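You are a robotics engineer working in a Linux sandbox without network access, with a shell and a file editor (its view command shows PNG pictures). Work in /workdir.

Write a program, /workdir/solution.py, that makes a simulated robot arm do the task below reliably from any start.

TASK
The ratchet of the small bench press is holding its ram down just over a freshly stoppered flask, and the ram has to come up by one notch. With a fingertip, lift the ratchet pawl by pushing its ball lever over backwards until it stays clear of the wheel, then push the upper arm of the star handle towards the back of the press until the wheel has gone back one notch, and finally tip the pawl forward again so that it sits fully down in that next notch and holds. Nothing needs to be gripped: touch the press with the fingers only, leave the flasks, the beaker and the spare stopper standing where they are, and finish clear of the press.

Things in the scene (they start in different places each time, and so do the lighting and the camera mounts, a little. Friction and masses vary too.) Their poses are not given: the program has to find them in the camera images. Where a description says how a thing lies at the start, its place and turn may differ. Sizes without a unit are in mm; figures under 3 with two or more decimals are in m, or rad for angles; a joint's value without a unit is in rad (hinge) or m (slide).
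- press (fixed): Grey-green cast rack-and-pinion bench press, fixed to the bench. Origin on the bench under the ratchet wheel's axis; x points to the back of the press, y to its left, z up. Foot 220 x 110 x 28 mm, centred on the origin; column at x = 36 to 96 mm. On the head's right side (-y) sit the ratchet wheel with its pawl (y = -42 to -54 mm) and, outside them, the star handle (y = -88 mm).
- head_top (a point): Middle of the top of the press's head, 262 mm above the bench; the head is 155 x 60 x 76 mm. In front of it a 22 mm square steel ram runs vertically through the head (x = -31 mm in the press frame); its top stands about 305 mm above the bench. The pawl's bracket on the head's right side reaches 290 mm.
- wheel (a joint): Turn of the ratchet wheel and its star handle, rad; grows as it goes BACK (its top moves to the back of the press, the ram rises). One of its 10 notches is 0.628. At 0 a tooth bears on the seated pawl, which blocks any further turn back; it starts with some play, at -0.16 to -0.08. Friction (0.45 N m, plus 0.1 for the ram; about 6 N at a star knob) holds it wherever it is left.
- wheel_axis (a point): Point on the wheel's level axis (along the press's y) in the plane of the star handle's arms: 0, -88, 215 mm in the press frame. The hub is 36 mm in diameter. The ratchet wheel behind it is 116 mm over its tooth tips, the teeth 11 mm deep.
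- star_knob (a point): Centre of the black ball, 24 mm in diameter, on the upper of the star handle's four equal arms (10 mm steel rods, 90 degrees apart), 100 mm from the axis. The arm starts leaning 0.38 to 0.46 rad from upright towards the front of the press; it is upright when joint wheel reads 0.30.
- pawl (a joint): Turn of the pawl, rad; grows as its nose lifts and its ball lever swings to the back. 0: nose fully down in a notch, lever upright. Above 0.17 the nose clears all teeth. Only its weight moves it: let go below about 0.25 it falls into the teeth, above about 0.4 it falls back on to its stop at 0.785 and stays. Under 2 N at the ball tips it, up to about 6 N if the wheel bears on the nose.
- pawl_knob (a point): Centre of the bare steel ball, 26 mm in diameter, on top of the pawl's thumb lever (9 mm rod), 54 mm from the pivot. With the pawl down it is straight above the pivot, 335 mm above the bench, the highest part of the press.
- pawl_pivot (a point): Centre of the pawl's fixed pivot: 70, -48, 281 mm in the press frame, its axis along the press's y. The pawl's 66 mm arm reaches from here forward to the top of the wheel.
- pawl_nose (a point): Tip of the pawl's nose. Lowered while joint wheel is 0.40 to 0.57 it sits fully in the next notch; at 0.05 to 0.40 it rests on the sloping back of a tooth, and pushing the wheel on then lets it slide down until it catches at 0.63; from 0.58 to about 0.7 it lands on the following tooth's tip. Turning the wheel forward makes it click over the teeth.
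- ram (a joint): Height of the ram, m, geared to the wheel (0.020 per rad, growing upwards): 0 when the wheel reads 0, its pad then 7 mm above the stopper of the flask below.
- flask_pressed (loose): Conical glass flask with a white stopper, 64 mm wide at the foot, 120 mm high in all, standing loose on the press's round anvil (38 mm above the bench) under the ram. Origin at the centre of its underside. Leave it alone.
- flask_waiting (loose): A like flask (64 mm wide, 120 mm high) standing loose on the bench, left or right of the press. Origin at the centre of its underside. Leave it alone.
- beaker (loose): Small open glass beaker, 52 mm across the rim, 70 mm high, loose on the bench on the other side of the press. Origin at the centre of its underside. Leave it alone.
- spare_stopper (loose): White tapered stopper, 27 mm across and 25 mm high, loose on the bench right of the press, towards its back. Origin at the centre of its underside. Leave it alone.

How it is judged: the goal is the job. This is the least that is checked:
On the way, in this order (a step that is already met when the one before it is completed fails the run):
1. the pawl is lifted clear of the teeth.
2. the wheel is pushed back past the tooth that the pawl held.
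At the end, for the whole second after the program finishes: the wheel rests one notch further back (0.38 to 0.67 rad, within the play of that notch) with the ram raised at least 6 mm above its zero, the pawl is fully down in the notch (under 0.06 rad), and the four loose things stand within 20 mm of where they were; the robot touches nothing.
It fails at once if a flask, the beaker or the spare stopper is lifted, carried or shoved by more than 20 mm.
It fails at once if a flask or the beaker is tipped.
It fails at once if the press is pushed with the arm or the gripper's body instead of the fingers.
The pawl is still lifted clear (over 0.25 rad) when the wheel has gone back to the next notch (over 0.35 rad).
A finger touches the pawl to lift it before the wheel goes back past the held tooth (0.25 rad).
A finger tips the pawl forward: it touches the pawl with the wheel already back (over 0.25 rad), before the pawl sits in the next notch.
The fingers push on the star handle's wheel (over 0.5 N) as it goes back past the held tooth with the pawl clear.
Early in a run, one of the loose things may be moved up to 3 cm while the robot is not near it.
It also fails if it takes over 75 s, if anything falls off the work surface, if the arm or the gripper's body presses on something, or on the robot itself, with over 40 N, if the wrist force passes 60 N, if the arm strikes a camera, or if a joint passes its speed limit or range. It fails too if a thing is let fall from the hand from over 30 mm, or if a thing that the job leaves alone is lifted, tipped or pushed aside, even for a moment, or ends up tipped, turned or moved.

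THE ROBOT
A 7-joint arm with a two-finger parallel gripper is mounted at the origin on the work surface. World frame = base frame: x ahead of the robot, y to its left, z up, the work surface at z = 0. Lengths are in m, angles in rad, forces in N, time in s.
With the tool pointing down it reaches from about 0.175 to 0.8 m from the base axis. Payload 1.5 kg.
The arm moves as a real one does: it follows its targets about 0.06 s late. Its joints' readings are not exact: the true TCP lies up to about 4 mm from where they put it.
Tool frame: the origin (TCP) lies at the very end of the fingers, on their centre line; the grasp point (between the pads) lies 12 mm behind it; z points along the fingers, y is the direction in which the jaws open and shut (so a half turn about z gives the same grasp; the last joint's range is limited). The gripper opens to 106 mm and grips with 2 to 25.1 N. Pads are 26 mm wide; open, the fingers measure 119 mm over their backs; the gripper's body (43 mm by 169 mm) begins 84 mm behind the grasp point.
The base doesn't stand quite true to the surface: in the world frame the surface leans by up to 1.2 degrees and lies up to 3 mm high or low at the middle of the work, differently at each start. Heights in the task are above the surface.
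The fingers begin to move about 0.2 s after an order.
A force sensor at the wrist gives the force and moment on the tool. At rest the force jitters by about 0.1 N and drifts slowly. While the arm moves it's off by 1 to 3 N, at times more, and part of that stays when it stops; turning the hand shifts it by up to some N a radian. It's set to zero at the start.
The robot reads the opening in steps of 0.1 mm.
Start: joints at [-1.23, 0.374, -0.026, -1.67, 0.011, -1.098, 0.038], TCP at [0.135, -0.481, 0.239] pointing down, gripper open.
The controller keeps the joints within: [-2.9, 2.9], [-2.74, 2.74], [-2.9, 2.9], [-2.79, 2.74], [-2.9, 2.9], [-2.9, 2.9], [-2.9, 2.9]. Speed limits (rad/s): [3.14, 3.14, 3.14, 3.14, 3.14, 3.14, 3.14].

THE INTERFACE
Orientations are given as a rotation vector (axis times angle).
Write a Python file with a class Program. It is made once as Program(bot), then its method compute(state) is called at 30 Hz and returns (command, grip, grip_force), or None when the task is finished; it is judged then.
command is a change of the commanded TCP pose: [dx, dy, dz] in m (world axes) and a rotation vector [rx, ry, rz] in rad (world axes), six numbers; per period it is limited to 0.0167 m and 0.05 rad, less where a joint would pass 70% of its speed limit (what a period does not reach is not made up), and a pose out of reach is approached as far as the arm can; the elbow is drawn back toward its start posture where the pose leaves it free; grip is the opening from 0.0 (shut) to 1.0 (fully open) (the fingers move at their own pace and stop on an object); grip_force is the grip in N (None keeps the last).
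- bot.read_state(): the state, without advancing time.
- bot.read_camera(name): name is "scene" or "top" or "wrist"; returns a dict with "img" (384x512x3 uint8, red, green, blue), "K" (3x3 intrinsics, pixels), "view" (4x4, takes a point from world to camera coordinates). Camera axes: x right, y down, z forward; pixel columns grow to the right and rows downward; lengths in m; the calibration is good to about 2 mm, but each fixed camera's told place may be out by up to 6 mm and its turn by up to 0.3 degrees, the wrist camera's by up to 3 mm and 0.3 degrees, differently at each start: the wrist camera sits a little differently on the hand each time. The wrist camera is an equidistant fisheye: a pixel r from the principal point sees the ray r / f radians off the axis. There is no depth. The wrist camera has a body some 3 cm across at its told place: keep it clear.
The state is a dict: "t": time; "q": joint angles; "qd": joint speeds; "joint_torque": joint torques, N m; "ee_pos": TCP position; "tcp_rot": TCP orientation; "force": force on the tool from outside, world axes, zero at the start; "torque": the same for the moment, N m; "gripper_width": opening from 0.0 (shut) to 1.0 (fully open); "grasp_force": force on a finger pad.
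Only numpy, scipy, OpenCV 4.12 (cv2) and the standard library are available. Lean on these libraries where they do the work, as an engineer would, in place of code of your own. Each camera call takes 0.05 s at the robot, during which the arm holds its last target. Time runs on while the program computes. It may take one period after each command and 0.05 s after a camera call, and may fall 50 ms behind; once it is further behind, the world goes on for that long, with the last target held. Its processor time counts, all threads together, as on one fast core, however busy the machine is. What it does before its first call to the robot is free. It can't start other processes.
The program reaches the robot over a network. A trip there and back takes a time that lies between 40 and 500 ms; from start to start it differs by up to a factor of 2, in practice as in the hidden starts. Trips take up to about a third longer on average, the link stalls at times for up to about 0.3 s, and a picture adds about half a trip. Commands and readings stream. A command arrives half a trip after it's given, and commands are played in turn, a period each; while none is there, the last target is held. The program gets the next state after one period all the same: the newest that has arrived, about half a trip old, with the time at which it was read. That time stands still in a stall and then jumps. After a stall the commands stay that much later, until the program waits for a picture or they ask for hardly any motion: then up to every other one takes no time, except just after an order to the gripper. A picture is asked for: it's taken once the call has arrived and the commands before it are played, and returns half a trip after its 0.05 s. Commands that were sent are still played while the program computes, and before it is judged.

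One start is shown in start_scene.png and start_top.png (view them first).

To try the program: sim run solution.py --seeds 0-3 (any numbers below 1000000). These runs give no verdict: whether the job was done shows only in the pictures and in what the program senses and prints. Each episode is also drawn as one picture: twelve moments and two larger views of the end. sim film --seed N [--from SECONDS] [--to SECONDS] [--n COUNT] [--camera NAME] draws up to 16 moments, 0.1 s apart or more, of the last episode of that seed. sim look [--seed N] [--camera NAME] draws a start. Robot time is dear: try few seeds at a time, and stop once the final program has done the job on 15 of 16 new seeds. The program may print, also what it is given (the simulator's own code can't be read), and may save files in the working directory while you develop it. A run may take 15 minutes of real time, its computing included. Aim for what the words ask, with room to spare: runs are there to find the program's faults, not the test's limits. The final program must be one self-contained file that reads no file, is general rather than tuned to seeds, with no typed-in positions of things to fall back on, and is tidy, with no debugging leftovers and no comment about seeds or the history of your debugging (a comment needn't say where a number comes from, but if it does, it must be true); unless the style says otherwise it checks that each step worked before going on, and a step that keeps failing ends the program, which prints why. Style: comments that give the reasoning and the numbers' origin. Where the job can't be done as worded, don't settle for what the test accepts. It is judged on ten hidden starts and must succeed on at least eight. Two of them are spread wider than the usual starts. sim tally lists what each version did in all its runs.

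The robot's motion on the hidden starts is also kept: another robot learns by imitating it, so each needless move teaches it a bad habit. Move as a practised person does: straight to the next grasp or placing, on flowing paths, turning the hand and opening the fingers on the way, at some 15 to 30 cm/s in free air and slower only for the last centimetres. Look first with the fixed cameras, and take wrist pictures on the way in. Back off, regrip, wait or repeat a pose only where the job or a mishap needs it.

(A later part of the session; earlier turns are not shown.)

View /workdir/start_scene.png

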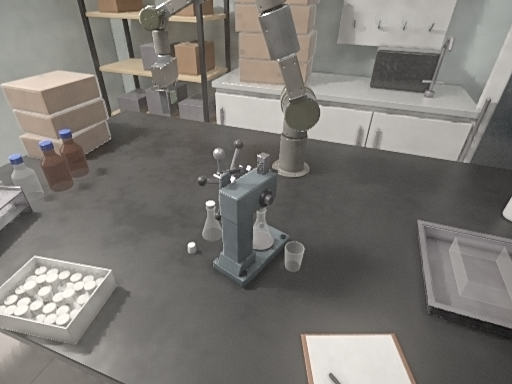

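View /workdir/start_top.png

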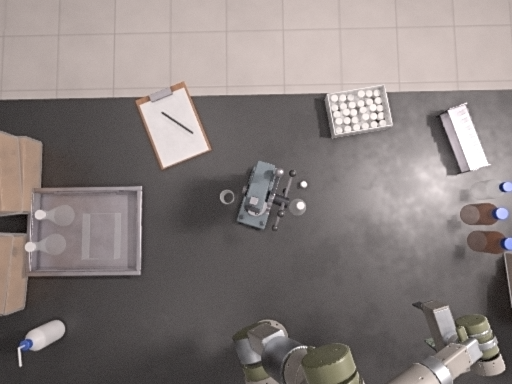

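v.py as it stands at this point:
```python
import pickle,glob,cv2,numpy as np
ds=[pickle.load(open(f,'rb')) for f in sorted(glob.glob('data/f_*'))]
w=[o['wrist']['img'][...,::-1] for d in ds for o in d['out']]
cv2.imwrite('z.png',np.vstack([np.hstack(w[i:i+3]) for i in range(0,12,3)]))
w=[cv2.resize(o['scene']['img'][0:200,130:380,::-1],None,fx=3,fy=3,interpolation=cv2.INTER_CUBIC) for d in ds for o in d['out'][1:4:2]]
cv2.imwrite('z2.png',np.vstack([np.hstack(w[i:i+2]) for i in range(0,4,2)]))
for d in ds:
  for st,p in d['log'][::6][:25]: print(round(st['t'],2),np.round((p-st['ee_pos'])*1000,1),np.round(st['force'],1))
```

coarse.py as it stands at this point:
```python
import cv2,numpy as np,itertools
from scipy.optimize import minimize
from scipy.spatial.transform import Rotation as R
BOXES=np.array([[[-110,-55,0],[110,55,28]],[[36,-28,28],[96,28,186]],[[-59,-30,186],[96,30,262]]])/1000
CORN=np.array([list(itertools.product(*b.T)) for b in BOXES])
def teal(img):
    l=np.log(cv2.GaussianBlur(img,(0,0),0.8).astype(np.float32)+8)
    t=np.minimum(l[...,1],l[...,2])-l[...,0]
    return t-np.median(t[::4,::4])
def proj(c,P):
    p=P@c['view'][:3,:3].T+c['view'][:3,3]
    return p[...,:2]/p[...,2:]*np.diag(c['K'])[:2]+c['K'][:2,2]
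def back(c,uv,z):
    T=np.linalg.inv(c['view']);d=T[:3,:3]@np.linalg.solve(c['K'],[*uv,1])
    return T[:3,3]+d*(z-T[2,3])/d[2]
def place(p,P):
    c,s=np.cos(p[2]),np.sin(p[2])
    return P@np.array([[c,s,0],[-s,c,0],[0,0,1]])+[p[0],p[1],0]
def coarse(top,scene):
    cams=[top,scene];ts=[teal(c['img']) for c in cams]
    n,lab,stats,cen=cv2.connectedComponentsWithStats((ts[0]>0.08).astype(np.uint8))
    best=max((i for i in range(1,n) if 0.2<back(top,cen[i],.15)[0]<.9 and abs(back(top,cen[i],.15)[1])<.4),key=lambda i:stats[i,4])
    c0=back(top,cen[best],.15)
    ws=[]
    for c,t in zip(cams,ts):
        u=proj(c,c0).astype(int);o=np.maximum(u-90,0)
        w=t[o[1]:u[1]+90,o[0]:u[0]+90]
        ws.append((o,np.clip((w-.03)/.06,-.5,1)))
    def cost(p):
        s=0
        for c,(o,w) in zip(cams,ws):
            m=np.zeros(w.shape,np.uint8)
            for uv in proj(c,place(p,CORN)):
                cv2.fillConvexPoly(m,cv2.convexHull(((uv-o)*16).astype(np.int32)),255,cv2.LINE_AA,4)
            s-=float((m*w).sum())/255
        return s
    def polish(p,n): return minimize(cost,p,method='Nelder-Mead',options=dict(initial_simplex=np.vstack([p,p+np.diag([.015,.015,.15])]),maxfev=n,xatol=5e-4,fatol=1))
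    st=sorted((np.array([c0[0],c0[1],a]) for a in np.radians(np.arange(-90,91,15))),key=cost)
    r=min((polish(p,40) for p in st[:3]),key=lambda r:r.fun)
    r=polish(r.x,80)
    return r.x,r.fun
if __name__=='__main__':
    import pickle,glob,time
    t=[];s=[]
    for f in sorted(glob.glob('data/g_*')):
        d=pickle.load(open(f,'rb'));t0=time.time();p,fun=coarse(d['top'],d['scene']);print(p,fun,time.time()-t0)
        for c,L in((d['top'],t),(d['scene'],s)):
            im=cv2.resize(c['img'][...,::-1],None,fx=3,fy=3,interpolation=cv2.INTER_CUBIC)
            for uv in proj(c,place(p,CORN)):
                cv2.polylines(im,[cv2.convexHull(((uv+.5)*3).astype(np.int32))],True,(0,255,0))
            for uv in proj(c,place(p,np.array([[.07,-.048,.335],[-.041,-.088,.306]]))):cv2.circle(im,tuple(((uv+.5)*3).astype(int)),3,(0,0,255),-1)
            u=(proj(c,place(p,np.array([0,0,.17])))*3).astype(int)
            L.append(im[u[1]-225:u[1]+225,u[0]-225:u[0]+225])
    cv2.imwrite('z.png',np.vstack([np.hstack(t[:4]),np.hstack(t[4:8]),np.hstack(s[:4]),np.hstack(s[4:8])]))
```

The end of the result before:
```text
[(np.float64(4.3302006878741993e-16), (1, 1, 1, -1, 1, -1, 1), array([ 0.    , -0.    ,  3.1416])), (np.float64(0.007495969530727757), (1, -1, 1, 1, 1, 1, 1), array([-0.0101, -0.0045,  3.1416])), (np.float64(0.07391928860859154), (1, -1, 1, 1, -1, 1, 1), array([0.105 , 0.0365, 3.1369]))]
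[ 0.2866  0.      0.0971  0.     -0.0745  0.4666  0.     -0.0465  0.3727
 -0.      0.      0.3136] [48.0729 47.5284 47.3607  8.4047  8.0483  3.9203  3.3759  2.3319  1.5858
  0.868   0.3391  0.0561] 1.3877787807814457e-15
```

```bash
cd /workdir; cat > v.py <<'E'
import pickle,glob,cv2,numpy as np
ds=[pickle.load(open(f,'rb')) for f in sorted(glob.glob('data/f_*'))]
def z(i,j,x,y): return cv2.resize(cv2.convertScaleAbs(ds[i]['out'][j]['wrist']['img'][y:y+260,x:x+280,::-1],alpha=1.4),None,fx=3.3,fy=3.3,interpolation=cv2.INTER_CUBIC)
cv2.imwrite('z.png',np.vstack([np.hstack([z(0,1,120,110),z(1,1,120,110)]),np.hstack([z(0,3,0,120),z(1,5,150,110)])]))
for d in ds: print(d['out'][0]['wrist']['K'])
E
python3 v.py
```

View /workdir/z.png

```text
[[297.31863964   0.         256.68109632]
 [  0.         297.31863964 192.11106173]
 [  0.           0.           1.        ]]
[[297.31863964   0.         256.68109632]
 [  0.         297.31863964 192.11106173]
 [  0.           0.           1.        ]]
```

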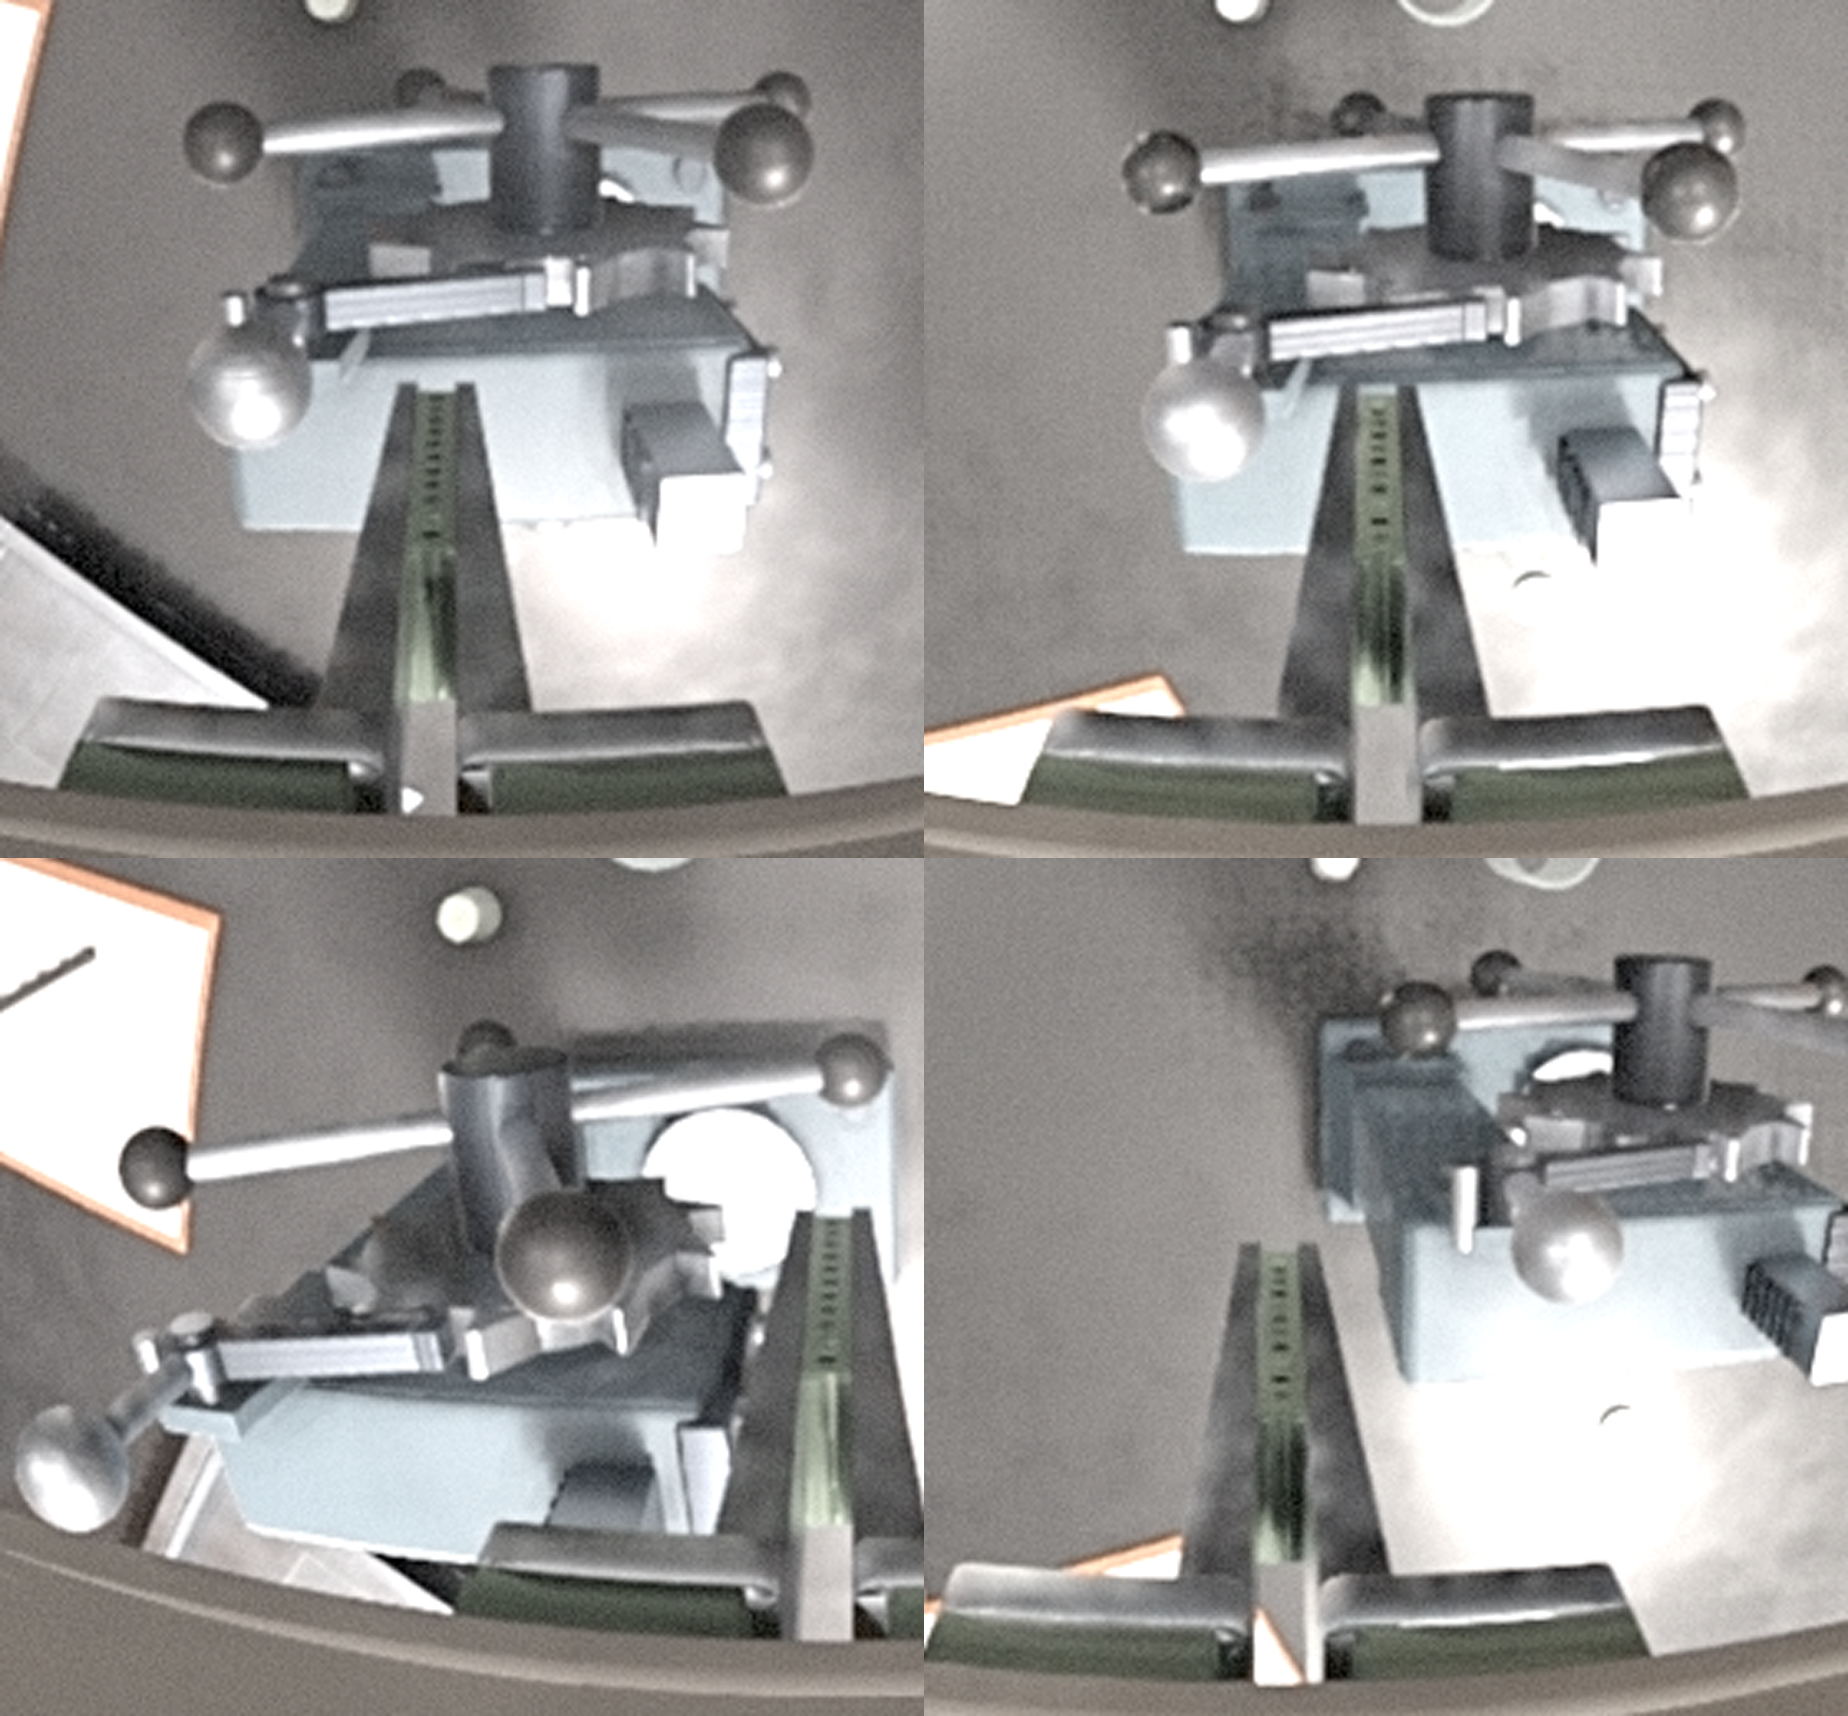

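```bash
cd /workdir; cat > solution.py <<'E'
"""Let the ram of the bench press up by one notch.

The shut fingers form a flat blade.  It is held square to the press and pushes
three times with the back of a finger: pawl ball back, star knob back, pawl
ball forward.  The fixed cameras find the press to about a centimetre.  A wrist
picture on the way in, and one where each push turns round, is fitted with an
outline model of the press.  That gives the press's pose relative to the fingers
and the angles of wheel and pawl, so each push is checked before the next.

Units are m, rad, s and N.  Press frame: x to its back, y to its left, z up.
"""
import itertools
from collections import Counter, namedtuple

import cv2
import numpy as np
from scipy.optimize import least_squares, minimize
from scipy.spatial.transform import Rotation

MM = 1e-3
RATE = 30.0
X, Y, Z = np.eye(3)

# ---- The press (figures from the task text unless noted) ----------------------
# A ball on an arm that swings about the press's y axis and stands straight up
# when its joint reads `upright`.
Lever = namedtuple("Lever", "pivot length radius upright")
PAWL = Lever(np.array([70, -48, 281]) * MM, 54 * MM, 13 * MM, 0.0)
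STAR = Lever(np.array([0, -88, 215]) * MM, 100 * MM, 12 * MM, 0.30)
PAWL_STOP = 0.785
WHEEL_START = -0.12                # middle of the play it starts with
# Foot, column and head as boxes; the column's width is judged from pictures.
CASTING = MM * np.array([list(itertools.product(*box)) for box in (
    ((-110, 110), (-55, 55), (0, 28)),
    ((36, 96), (-28, 28), (28, 186)),
    ((-59, 96), (-30, 30), (186, 262)))])

# ---- What each push aims for, and what counts as done -------------------------
LIFT_TO = 0.58                     # midway between toppling (0.4) and the stop
LIFTED = 0.45                      # safely past toppling
WHEEL_TO = 0.485                   # middle of 0.40..0.57, where the nose drops in
WHEEL_READY = (0.43, 0.54)         # that window less 0.03 for measuring error
LOWER_TO = 0.12                    # midway between falling (0.25) and seated (0)
SEATED = 0.05                      # fully down is under 0.06
WHEEL_HELD = (0.40, 0.65)          # play of the next notch, less a margin
TRIES = 3                          # per kind of push

# ---- Hand and arm -------------------------------------------------------------
BLADE_HALF_WIDTH = 13 * MM         # pads are 26 mm wide
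BLADE_HALF_THICK = 6.5 * MM        # (119 - 106) / 2, at the tip
BLADE_TAPER = 0.05                 # growth of that per length, from wrist pictures
BLADE_LENGTH = 75 * MM             # up to the finger carriages, from wrist pictures
GRIP_FORCE = 20.0                  # keeps the blade shut under a 6 N push
# Jaws along the press's x and the wrist camera out on the handle's side, from
# where it sees both levers beside the fingers.
HAND_IN_PRESS = Rotation.from_matrix([[0, -1, 0], [-1, 0, 0], [0, 0, -1]])
# Fitted to joint and TCP readings.  Shoulder to wrist is 0.839 m with the elbow
# straight; REACH leaves it bent by 0.6 rad so that its speed stays moderate.
SHOULDER = np.array([0, 0, 0.287])
WRIST_TO_TCP = 0.314
REACH = 0.80
MAX_LEAN = np.radians(28)          # beyond it the gripper's body nears the raised nose

# ---- Motion -------------------------------------------------------------------
V_TRAVEL, V_HOP, V_NEAR, V_PUSH = 0.28, 0.20, 0.12, 0.06
TURN_RATE = 0.8
BLEND = 0.33                       # smoothing time: rounds corners, ramps the speed
GAP = 10 * MM                      # free run before a ball is touched
DEPTH = 10 * MM                    # fingertip past the point of contact
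HOP_HEIGHT = 350 * MM              # about 15 mm over the raised pawl's nose and ball
FORCE_LIMIT = 25.0                 # the pushes need about 6 N


class Failure(Exception):
    """The job cannot go on; the message says why."""


def unit(v):
    return v / np.linalg.norm(v, axis=-1, keepdims=True)


def arm_direction(lever, angle):
    return np.array([np.sin(angle - lever.upright), 0, np.cos(angle - lever.upright)])


def ball_centre(lever, angle):
    return lever.pivot + lever.length * arm_direction(lever, angle)


# ==== Finding the press with the fixed cameras =================================

def pinhole(camera, points):
    p = points @ camera["view"][:3, :3].T + camera["view"][:3, 3]
    return p[..., :2] / p[..., 2:] * np.diag(camera["K"])[:2] + camera["K"][:2, 2]


def pixel_at_height(camera, pixel, height):
    pose = np.linalg.inv(camera["view"])
    ray = pose[:3, :3] @ np.linalg.solve(camera["K"], [*pixel, 1])
    return pose[:3, 3] + ray * (height - pose[2, 3]) / ray[2]


def paint_likeness(img):
    """Excess of green and blue over red: about 0.14 on the casting, 0 on greys.

    Log ratios do not change in shade; the median takes out the light's tint.
    """
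    log = np.log(cv2.GaussianBlur(img, (0, 0), 0.8).astype(np.float32) + 8)
    excess = np.minimum(log[..., 1], log[..., 2]) - log[..., 0]
    return excess - np.median(excess[::4, ::4])


def find_press(top, scene):
    """(x, y, yaw) at which the casting's silhouette covers most of its paint."""
    paints = [paint_likeness(camera["img"]) for camera in (top, scene)]

    # Seen from above the press is the largest patch of that colour within the
    # arm's reach.  Opening the mask cuts thin links to glassware beside it.
    mask = cv2.morphologyEx((paints[0] > 0.08).astype(np.uint8), cv2.MORPH_OPEN,
                            np.ones((3, 3), np.uint8))
    _, _, stats, centroids = cv2.connectedComponentsWithStats(mask)
    patches = [(area, pixel_at_height(top, centroid, 0.15))
               for area, centroid in zip(stats[1:, cv2.CC_STAT_AREA], centroids[1:])]
    patches = [p for p in patches if p[0] > 150 and 0.2 < np.hypot(*p[1][:2]) < 0.85]
    if not patches:
        raise Failure("the top camera shows no press within reach")
    centre = max(patches, key=lambda p: p[0])[1]

    # Grey pixels count against a pose only half as much as painted ones count
    # for it, because glare and the steel parts hide some of the paint.
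    windows = []
    for camera, paint in zip((top, scene), paints):
        u, v = pinhole(camera, centre).astype(int)
        left, upper = max(u - 100, 0), max(v - 100, 0)
        votes = np.clip((paint[upper:v + 100, left:u + 100] - 0.03) / 0.06, -0.5, 1)
        windows.append((camera, (left, upper), votes))

    def cost(pose):
        c, s = np.cos(pose[2]), np.sin(pose[2])
        boxes = CASTING @ [[c, s, 0], [-s, c, 0], [0, 0, 1]] + [pose[0], pose[1], 0]
        total = 0.0
        for camera, corner, votes in windows:
            cover = np.zeros(votes.shape, np.uint8)
            for pixels in pinhole(camera, boxes) - corner:
                hull = cv2.convexHull((pixels * 16).astype(np.int32))
                cv2.fillConvexPoly(cover, hull, 255, cv2.LINE_AA, shift=4)
            total -= float((cover * votes).sum()) / 255
        return total

    def polish(pose, evaluations):
        simplex = np.vstack([pose, pose + np.diag([0.015, 0.015, 0.15])])
        return minimize(cost, pose, method="Nelder-Mead", options=dict(
            initial_simplex=simplex, maxfev=evaluations, xatol=5e-4, fatol=1))

    # The press's front is towards the robot's side, so half a turn is searched.
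    yaws = np.arctan2(centre[1], centre[0]) + np.radians(np.arange(-75, 76, 25))
    best = min((polish(np.r_[centre[:2], yaw], 45) for yaw in yaws), key=lambda r: r.fun)
    return polish(best.x, 80).x


# ==== Measuring the press with the wrist camera ================================
# An estimate is a vector: position of the HUB point (3), the press's rotation
# vector (3), wheel angle, pawl angle.  Turning about a point among the parts in
# view, not about the foot, keeps position and tilt errors apart.
HUB = np.array([20, -50, 270]) * MM
WHEEL_ANGLE, PAWL_ANGLE = 6, 7


def press_to_world(estimate, points):
    return Rotation.from_rotvec(estimate[3:6]).apply(points - HUB) + estimate[:3]


def ball_outline(eye, centre, radius, count):
    sight = centre - eye
    distance = np.linalg.norm(sight)
    sight /= distance
    a = unit(X - sight * sight[0])
    b = np.cross(sight, a)
    turn = np.linspace(0, 2 * np.pi, count, endpoint=False)[:, None]
    sine = radius / distance
    rim = np.sqrt(1 - sine ** 2) * (np.cos(turn) * a + np.sin(turn) * b)
    return centre + radius * (rim - sine * sight), np.cos(turn) * b - np.sin(turn) * a


def edge_outline(start, end, count):
    return np.linspace(start, end, count), np.tile(unit(end - start), (count, 1))


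def rod_outline(eye, start, end, radius, count):
    points, along = edge_outline(start, end, count)
    side = radius * unit(np.cross(end - start, start - eye))
    return np.vstack([points + side, points - side]), np.vstack([along, along])


def press_outline(eye, wheel, pawl):
    """Outline points and their tangents, by part, as seen from `eye` above the press."""
    def mm(*xyz):
        return np.array(xyz) * MM

    parts = {
        "pawl ball": ball_outline(eye, ball_centre(PAWL, pawl), PAWL.radius, 32),
        "hub": rod_outline(eye, mm(0, -64, 215), mm(0, -96, 215), 18 * MM, 6),
        "head left": edge_outline(mm(-15, 30, 262), mm(90, 30, 262), 12),
        "head right": edge_outline(mm(-50, -30, 262), mm(40, -30, 262), 12),
        "head back": edge_outline(mm(96, -20, 262), mm(96, 25, 262), 8),
    }
    for name, quarter, count in (("upper", 0, 28), ("back", 1, 20), ("front", -1, 14)):
        arm = arm_direction(STAR, wheel + quarter * np.pi / 2)
        parts[name + " knob"] = ball_outline(eye, STAR.pivot + STAR.length * arm,
                                             STAR.radius, count)
        parts[name + " rod"] = rod_outline(eye, STAR.pivot + 30 * MM * arm,
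                                           STAR.pivot + 82 * MM * arm, 5 * MM, 6)
    ram_top = mm(-31, 0, 305 + 20 * wheel)
    for index, (out, along) in enumerate(((X, Y), (-X, Y), (Y, X), (-Y, X))):
        middle = ram_top + 11 * MM * out
        parts[f"ram {index}"] = edge_outline(middle - 7 * MM * along, middle + 7 * MM * along, 4)
    return parts


class WristView:
    """One wrist picture, and the fit of the press's outline to it."""

    def __init__(self, camera, tcp, hand):
        self.K, self.tcp, self.hand = camera["K"], tcp, hand
        self.img = cv2.GaussianBlur(camera["img"].astype(np.float32), (0, 0), 0.7)
        pose = np.linalg.inv(camera["view"])
        self.axes, self.eye = pose[:3, :3], pose[:3, 3]
        self.eye = self.eye - hand.apply(Y) * self.pad_offset()

        # Edge direction as a doubled angle, so that polarity does not matter;
        # the strength saturates, so that glints do not outvote faint outlines.
        gx, gy = (cv2.Sobel(self.img, -1, *order, scale=1 / 8) for order in ((1, 0), (0, 1)))
        xx, yy, xy = (cv2.transform(p, np.full((1, 3), 1 / 3)) for p in (gx * gx, gy * gy, gx * gy))
        self.edges = np.dstack([xx - yy, 2 * xy]) / (xx + yy + 3.0 ** 2)[..., None]

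    def project(self, points):
        p = (points - self.eye) @ self.axes
        flat = p[:, :2] / np.maximum(p[:, 2:], 1e-3)
        return cv2.fisheye.distortPoints(flat[None], self.K, np.zeros(4))[0]

    @staticmethod
    def sample(image, pixels):
        return cv2.remap(image, pixels.astype(np.float32), None, cv2.INTER_LINEAR,
                         borderMode=cv2.BORDER_REPLICATE)

    def pad_offset(self):
        """How far sideways the green strip of the shut pads appears from the TCP.

        That is the camera mount's error in the direction of the pushes, the one
        direction in which millimetres matter.
        """
        across = np.linspace(-9, 9, 73) * MM
        grid = np.array([[BLADE_HALF_WIDTH, y, -z] for z in np.linspace(5, 24, 12) * MM
                         for y in across])
        pixels = self.project(self.hand.apply(grid) + self.tcp).reshape(12, -1, 2)
        red, green, blue = self.sample(self.img, pixels).mean(0).T
        excess = green - (red + 2 * blue) / 3      # the pads lack blue, the casting does not
        weight = np.maximum(excess - (excess.max() + np.percentile(excess, 25)) / 2, 0)
        return float(weight @ across / max(weight.sum(), 1e-6))

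    def outline(self, estimate):
        """World points, world tangents and part names of the model's outline."""
        turn = Rotation.from_rotvec(estimate[3:6]).as_matrix()
        parts = press_outline((self.eye - estimate[:3]) @ turn + HUB, *estimate[6:])
        points, tangents = (np.vstack(column) for column in zip(*parts.values()))
        names = np.repeat(list(parts), [len(part[0]) for part in parts.values()])
        return (points - HUB) @ turn.T + estimate[:3], tangents @ turn.T, names

    def pixels(self, estimate):
        return self.project(self.outline(estimate)[0])

    def expected(self, estimate):
        """Pixels, normals, visibility and part names of the model's outline."""
        points, tangents, names = self.outline(estimate)
        pixels = self.project(points)
        normals = unit(self.project(points + MM * tangents) - pixels)[:, ::-1] * [1, -1]
        seen = np.all((pixels > 5) & (pixels < np.array(self.img.shape[1::-1]) - 6), axis=1)

        # Hidden by the hand: the line of sight meets the plane of the blade's
        # near side on the blade or on the carriages above it.
        eye, local = (self.hand.inv().apply(p - self.tcp) for p in (self.eye, points))
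        share = (eye[0] - BLADE_HALF_WIDTH) / np.maximum(eye[0] - local[:, 0], 1e-6)
        _, y, z = (eye + share[:, None] * (local - eye)).T
        on_blade = (z < 3 * MM) & (np.abs(y) < BLADE_HALF_THICK + 2 * MM - BLADE_TAPER * z)
        seen &= ~((share < 1) & (on_blade | (z < -BLADE_LENGTH)))

        # Hidden by one of the two balls nearest the camera.
        rays = unit(points - self.eye)
        for lever, angle, own in ((STAR, estimate[WHEEL_ANGLE], "upper knob"),
                                  (PAWL, estimate[PAWL_ANGLE], "pawl ball")):
            ball = press_to_world(estimate, ball_centre(lever, angle)) - self.eye
            miss = np.linalg.norm(np.cross(rays, ball), axis=1)
            seen &= (miss > lever.radius + MM) | (names == own)
        return pixels, normals, seen, names

    def agreement(self, edges, pixels, normals):
        """Per point, -1..1: is there an edge of the expected direction?"""
        nx, ny = normals.T
        found = self.sample(edges, pixels)
        return found[..., 0] * (nx * nx - ny * ny) + found[..., 1] * 2 * nx * ny

    def search_place(self, estimate):
        """Try a grid of shifts and yaws several times the fixed cameras' error."""
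        pixels, normals, seen, _ = self.expected(estimate)
        moves = np.eye(8)[[0, 1, 5]]
        slopes = np.array([(self.pixels(estimate + 1e-3 * m) - pixels)[seen] / 1e-3 for m in moves])
        shifts = np.arange(-28, 29, 2) * MM
        grid = np.array(list(itertools.product(shifts, shifts, np.radians(np.arange(-8, 9, 2)))))
        tried = pixels[seen] + np.tensordot(grid, slopes, 1)
        score = self.agreement(cv2.GaussianBlur(self.edges, (0, 0), 1.5), tried, normals[seen])
        return estimate + grid[score.sum(1).argmax()] @ moves

    def search_angles(self, estimate):
        """Try the wheel and the pawl over their whole travel, whatever was intended."""
        edges = cv2.GaussianBlur(self.edges, (0, 0), 1.0)
        wheels, pawls = np.linspace(-0.3, 0.9, 49), np.linspace(0, PAWL_STOP, 49)
        scores = []
        for angles in zip(wheels, pawls):
            pixels, normals, seen, names = self.expected(np.r_[estimate[:6], angles])
            score = self.agreement(edges, pixels[None], normals)[0] * seen
            of_pawl = names == "pawl ball"
            scores.append((score[~of_pawl].sum(), score[of_pawl].sum()))
        best_wheel, best_pawl = np.argmax(scores, axis=0)
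        return np.r_[estimate[:6], wheels[best_wheel], pawls[best_pawl]]

    def nearest_edges(self, pixels, normals, reach):
        """Offset (pixels) and weight of the best edge along each normal."""
        step = 0.25
        offsets = np.arange(-8, 8 + step, step)
        profile = self.sample(self.img, pixels[:, None] + offsets[:, None] * normals[:, None])
        slope = np.linalg.norm(profile[:, 4:] - profile[:, :-4], axis=2) / np.sqrt(3)
        offsets = offsets[2:-2]
        peak = slope == cv2.dilate(slope, np.ones((1, 9), np.uint8))
        best = (peak * np.sqrt(slope) * np.exp(-0.5 * (offsets / reach) ** 2)).argmax(1)
        strength = slope[np.arange(len(best)), best]
        return offsets[best], strength / (strength + 4.0)

    def refine(self, estimate, prior, spread):
        """Pull the outline on to the picture's edges, looking ever closer to it."""
        for reach in (3.0, 2.0, 1.5, 1.5):
            pixels, normals, seen, _ = self.expected(estimate)
            offsets, weights = self.nearest_edges(pixels, normals, reach)
            # Linear in the small step, which is counted in units of `spread`.
            slopes = np.array([((self.pixels(estimate + 0.01 * move) - pixels) * normals).sum(1)
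                               for move in np.diag(spread)]).T / 0.01
            matrix = np.vstack([(weights * seen)[:, None] * slopes, np.eye(8)])
            wanted = np.r_[weights * seen * offsets, (prior - estimate) / spread]
            step = least_squares(lambda s: matrix @ s - wanted, np.zeros(8), lambda s: matrix.copy(),
                                 loss="cauchy", f_scale=reach / 3, max_nfev=20).x
            estimate = estimate + step * spread
        return estimate

    def support(self, estimate):
        """Share of the visible outline that lies on an edge: whole, star knobs, pawl ball."""
        pixels, normals, seen, names = self.expected(estimate)
        nearby = pixels + np.array([-1, 0, 1])[:, None, None] * normals
        hit = (self.agreement(self.edges, nearby, normals).max(0) > 0.4) & seen
        groups = (seen, seen & np.char.endswith(names, "knob"), seen & (names == "pawl ball"))
        return np.array([hit[group].sum() / max(group.sum(), 12) for group in groups])

    def measure(self, last, first):
        """New estimate and its support, starting from the last estimate."""
        if first:
            # Place open; tilt within the bench's lean; pawl down and wheel in its play.
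            spread = np.r_[[10 * MM] * 3, 0.012, 0.012, 0.05, 0.04, 0.005]
            start = self.search_place(last)
            prior = np.r_[start[:3], last[3:5], start[5:]]
        else:
            # The press is fixed: only the arm's reading errors shift it a little.
            spread = np.r_[[1.5 * MM] * 3, [0.004] * 3, 0.2, 0.2]
            start = prior = self.search_angles(last)
        estimate = self.refine(start, prior, spread)
        return estimate, self.support(estimate)


# ==== Motion ===================================================================

def hand_in_press(lean):
    """The hand pointing down, its fingertips swung to the press's back by `lean`."""
    return Rotation.from_rotvec(-lean * Y) * HAND_IN_PRESS


def touch_point(lever, angle, side, lean, depth=DEPTH, gap=0.0):
    """TCP (press frame) at which the blade, pushing to side * x, is `gap` off the ball."""
    hand = hand_in_press(lean)
    stand_off = lever.radius + BLADE_HALF_THICK + BLADE_TAPER * depth + gap
    return ball_centre(lever, angle) + hand.apply([0, side * stand_off, depth])


def push_path(lever, start, end, lean, depths=(DEPTH, DEPTH)):
    """TCP points that carry the ball along its arc, preceded by a free lead-in point."""
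    side = np.sign(end - start)
    # A push that slides up the ball already rises during its lead-in.
    lead_in = touch_point(lever, start, side, lean, 2 * depths[0] - depths[1], GAP)
    return [lead_in] + [touch_point(lever, angle, side, lean, depth) for angle, depth
                        in zip(np.linspace(start, end, 8), np.linspace(*depths, 8))]


def at_height(point, height):
    return np.r_[point[:2], height]


def smooth_steps(poses, speeds):
    """Per-period changes that run through `poses` (position, rotation vector).

    Each leg has its own speed; a moving average then rounds the corners and
    ramps the speed, without changing where the path ends.
    """
    legs = np.diff(poses, axis=0)
    durations = np.maximum(np.linalg.norm(legs[:, :3], axis=1) / speeds,
                           np.linalg.norm(legs[:, 3:], axis=1) / TURN_RATE)
    times = np.r_[0, np.cumsum(durations + 1e-6)]
    ticks = np.arange(np.ceil(times[-1] * RATE) + 1) / RATE
    window = np.hanning(round(BLEND * RATE) + 2)[1:-1]
    return np.array([np.convolve(np.diff(np.interp(ticks, times, axis)), window / window.sum())
                     for axis in poses.T]).T


class Program:
    def __init__(self, bot):
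        self.bot = bot
        self.state = None
        self.press = None          # the estimate
        self.tcp = self.hand = None    # pose the next move starts from
        self.lean = 0.0
        self.last_push = None      # (lever, side) of the push that the fingers stand at
        self.commands = self.run()

    def compute(self, state):
        self.state = state
        command = next(self.commands, None)
        return None if command is None else (command, 0.0, GRIP_FORCE)

    # -- the job --

    def run(self):
        try:
            yield from self.approach()
            yield from self.work()
            print(f"Done: wheel at {self.press[WHEEL_ANGLE]:.2f} rad, "
                  f"pawl at {self.press[PAWL_ANGLE]:.2f} rad.")
        except Failure as failure:
            print(f"Giving up: {failure}.")
        if self.last_push is not None:
            yield from self.withdraw()

    def approach(self):
        """Find the press and go to just above the start of the first push."""
        x, y, yaw = find_press(self.bot.read_camera("top"), self.bot.read_camera("scene"))
        turn = Rotation.from_rotvec(yaw * Z)
        self.press = np.r_[turn.apply(HUB) + [x, y, 0], turn.as_rotvec(), WHEEL_START, 0.0]
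        self.read_pose()

        # 25 mm over the top of the pawl's ball: more than the fixed cameras' error.
        above = at_height(touch_point(PAWL, 0.0, 1, 0.0, gap=GAP + 5 * MM), 373 * MM)
        self.lean = self.lean_for(above, at_height(touch_point(PAWL, LIFT_TO, 1, 0.0), HOP_HEIGHT))
        # Gain the height early, so that the last 15 cm pass level over the handle.
        way_back = unit(at_height(self.tcp_in_press() - above, 0))
        yield from self.move([(above + 0.15 * way_back, V_TRAVEL), (above, V_TRAVEL)])
        yield from self.look(first=True)

    def work(self):
        """Make whichever push the measured angles call for, until the pawl holds."""
        tries = Counter()
        while True:
            wheel, pawl = self.press[6:]
            if pawl < SEATED and WHEEL_HELD[0] < wheel < WHEEL_HELD[1]:
                return
            if wheel < WHEEL_READY[0] and pawl < LIFTED:
                name, push = "lifting the pawl", self.lift_pawl
            elif not WHEEL_READY[0] <= wheel <= WHEEL_READY[1]:
                name, push = "turning the wheel", self.turn_wheel
            else:
                name, push = "lowering the pawl", self.lower_pawl
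            tries[name] += 1
            if tries[name] > TRIES:
                raise Failure(f"{name} failed {TRIES} times (wheel {wheel:.2f}, pawl {pawl:.2f} rad)")
            yield from push()
            yield from self.look()

    def lift_pawl(self):
        path = push_path(PAWL, self.press[PAWL_ANGLE], LIFT_TO, self.lean)
        yield from self.push(PAWL, 1, path)

    def turn_wheel(self):
        wheel = self.press[WHEEL_ANGLE]
        side = np.sign(WHEEL_TO - wheel)
        path = push_path(STAR, wheel, WHEEL_TO, self.lean)
        if self.last_push == (STAR, side):
            shortfall = self.tcp_in_press() - path[1]
            if np.linalg.norm(shortfall) < GAP / 2:
                # Still at the knob, so simply push on by what is missing.
                yield from self.move([(point + shortfall, V_PUSH) for point in path[2:]])
                return
        yield from self.push(STAR, side, path)

    def lower_pawl(self):
        # The lever lies at 45 degrees, so friction that drags the back of the ball
        # down could lock it.  Sliding the finger up a little faster than the ball's
        # surface rolls (13 mm per rad) makes the friction help instead.
        pawl = max(self.press[PAWL_ANGLE], LOWER_TO + 0.05)
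        depths = (8 * MM + 15 * MM * (pawl - LOWER_TO), 8 * MM)
        for _ in range(2):     # the path depends a little on the lean that it needs
            lead_in = push_path(PAWL, pawl, LOWER_TO, self.lean, depths)[0]
            self.lean = max(self.lean, self.lean_for(at_height(lead_in, HOP_HEIGHT)))
        yield from self.push(PAWL, -1, push_path(PAWL, pawl, LOWER_TO, self.lean, depths))

    def push(self, lever, side, path):
        """Leave the last ball, hop over the levers, come down beside this one and push."""
        route = []
        if self.last_push is not None:
            # An upright pawl ball stands 15 mm higher than a raised pawl.
            height = HOP_HEIGHT + (0 if self.press[PAWL_ANGLE] > LIFTED else 15 * MM)
            route = [(at_height(self.backed_off(), height), V_NEAR),
                     (at_height(path[0], height), V_HOP)]
        route += [(path[0], V_NEAR)] + [(point, V_PUSH) for point in path[1:]]
        self.last_push = (lever, side)
        yield from self.move(route)

    def backed_off(self):
        """Where the fingers are, drawn back from the ball that they last pushed."""
        return self.tcp_in_press() - self.last_push[1] * GAP * X

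    def withdraw(self):
        """Rise off the ball, then up and out to the handle's side, 5 cm over the press."""
        self.read_pose()
        off = at_height(self.backed_off(), max(self.tcp_in_press()[2], HOP_HEIGHT) + 5 * MM)
        clear = at_height(off - 30 * MM * (X + Y), 400 * MM)
        yield from self.move([(off, V_NEAR), (clear, V_HOP)], guarded=False)
        yield from self.settle()

    # -- sensing --

    def read_pose(self):
        state = self.bot.read_state()
        self.tcp, self.hand = np.array(state["ee_pos"]), Rotation.from_rotvec(state["tcp_rot"])

    def tcp_in_press(self):
        return Rotation.from_rotvec(self.press[3:6]).inv().apply(self.tcp - self.press[:3]) + HUB

    def look(self, first=False):
        """Update the estimate from a wrist picture; a poor fit gets another picture."""
        for _ in range(TRIES):
            yield from self.settle()
            camera = self.bot.read_camera("wrist")
            # Moves start from this reading, so its error cancels with the camera's.
            self.read_pose()
            estimate, support = WristView(camera, self.tcp, self.hand).measure(self.press, first)
            if support[0] > 0.5 and support.min() > 0.3:
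                self.press = estimate
                return
        raise Failure(f"the press's outline does not fit the wrist picture (support {support.round(2)})")

    # -- moving --

    def lean_for(self, *points):
        """Least lean of the hand that brings all these press-frame points within REACH."""
        world = press_to_world(self.press, np.array(points))
        for lean in np.linspace(0, MAX_LEAN, 29):
            fingers = (Rotation.from_rotvec(self.press[3:6]) * hand_in_press(lean)).apply(Z)
            if np.linalg.norm(world - WRIST_TO_TCP * fingers - SHOULDER, axis=1).max() < REACH:
                break
        return lean

    def move(self, route, guarded=True):
        """Follow (press-frame point, speed) pairs, turning the hand over the first two legs."""
        points = np.vstack([self.tcp, press_to_world(self.press, np.array([p for p, _ in route]))])
        hand = Rotation.from_rotvec(self.press[3:6]) * hand_in_press(self.lean)
        way = np.r_[0, np.cumsum(np.linalg.norm(np.diff(points, axis=0), axis=1))]
        turned = np.minimum(way / way[min(2, len(route))], 1)
        poses = np.c_[points, np.outer(turned, (hand * self.hand.inv()).as_rotvec())]
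        for step in smooth_steps(poses, np.array([speed for _, speed in route])):
            force = np.linalg.norm(self.state["force"])
            if guarded and force > FORCE_LIMIT:
                yield from self.settle(15)     # let the queued commands play out
                raise Failure(f"the hand met {force:.0f} N, far more than the job needs")
            yield step

    def settle(self, periods=2):
        """Hold still; two periods cover the 0.06 s by which the arm lags."""
        for _ in range(periods):
            yield np.zeros(6)
E
sed -i 's/self.last_push == (STAR, side)/self.last_push is not None and self.last_push[0] is STAR and self.last_push[1] == side/' solution.py
cat > off.py <<'E'
import pickle,glob,time,cv2,numpy as np,solution as S
from scipy.spatial.transform import Rotation as R
np.set_printoptions(precision=3,suppress=True,linewidth=170)
def draw(v,cam,e):
    im=cv2.resize(cam['img'][...,::-1],None,fx=2.5,fy=2.5,interpolation=cv2.INTER_CUBIC)
    px,n,seen,_=v.expected(e)
    for p,s in zip(px,seen): cv2.circle(im,tuple(((p+.5)*2.5*8).astype(int)),10,(0,255,0) if s else (0,0,255),-1,cv2.LINE_AA,3)
    c=int(np.clip(px[:,0].mean()*2.5,320,1280-320))
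    return im[280:860,c-320:c+320]
def fmt(e): return f'{e[:3]*1000} {np.degrees(e[3:6])} {e[6:]}'
if __name__=='__main__':
  for f in sorted(glob.glob('data/g_*')):
    d=pickle.load(open(f,'rb'));t=time.time();print(S.find_press(d['top'],d['scene']),time.time()-t)
  ims=[]
  for f in sorted(glob.glob('data/f_*')):
    d=pickle.load(open(f,'rb'));x,y,yaw=S.find_press(d['top'],d['scene'])
    e0=np.r_[R.from_rotvec(yaw*S.Z).apply(S.HUB)+[x,y,0],0,0,yaw,-.12,0];print(fmt(e0))
    for first in (True,False):
      for o in d['out']:
        t=time.time()
        v=S.WristView(o['wrist'],o['st']['ee_pos'],R.from_rotvec(o['st']['tcp_rot']))
        off=(v.eye-np.linalg.inv(o['wrist']['view'])[:3,3])@v.hand.apply(S.Y)
        e,s=v.measure(e0 if first else e1,first);print(fmt(e),s,round(off*1e3,2),round(time.time()-t,3))
        if o is d['out'][1] and first:e1=e
        if first and len(ims)<12: ims.append(draw(v,o['wrist'],e))
      print()
  cv2.imwrite('z.png',np.vstack([np.hstack(ims[i:i+3]) for i in (0,3,6)]))
E
OMP_NUM_THREADS=1 python3 off.py
```

View /workdir/z.png

```text
[0.446 0.156 0.681] 0.050580739974975586
[ 0.545 -0.075 -0.022] 0.047498464584350586
[ 0.602 -0.105 -0.137] 0.04413104057312012
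[0.501 0.061 0.103] 0.04603123664855957
[ 0.587 -0.021 -0.372] 0.04375171661376953
[ 0.474  0.207 -0.318] 0.04513716697692871
[ 0.644  0.063 -0.521] 0.050782203674316406
Traceback (most recent call last):
  File "/workdir/off.py", line 13, in <module>
    d=pickle.load(open(f,'rb'));t=time.time();print(S.find_press(d['top'],d['scene']),time.time()-t)
                                                    ~~~~~~~~~~~~^^^^^^^^^^^^^^^^^^^^^
  File "/workdir/solution.py", line 126, in find_press
    raise Failure("the top camera shows no press within reach")
solution.Failure: the top camera shows no press within reach
```

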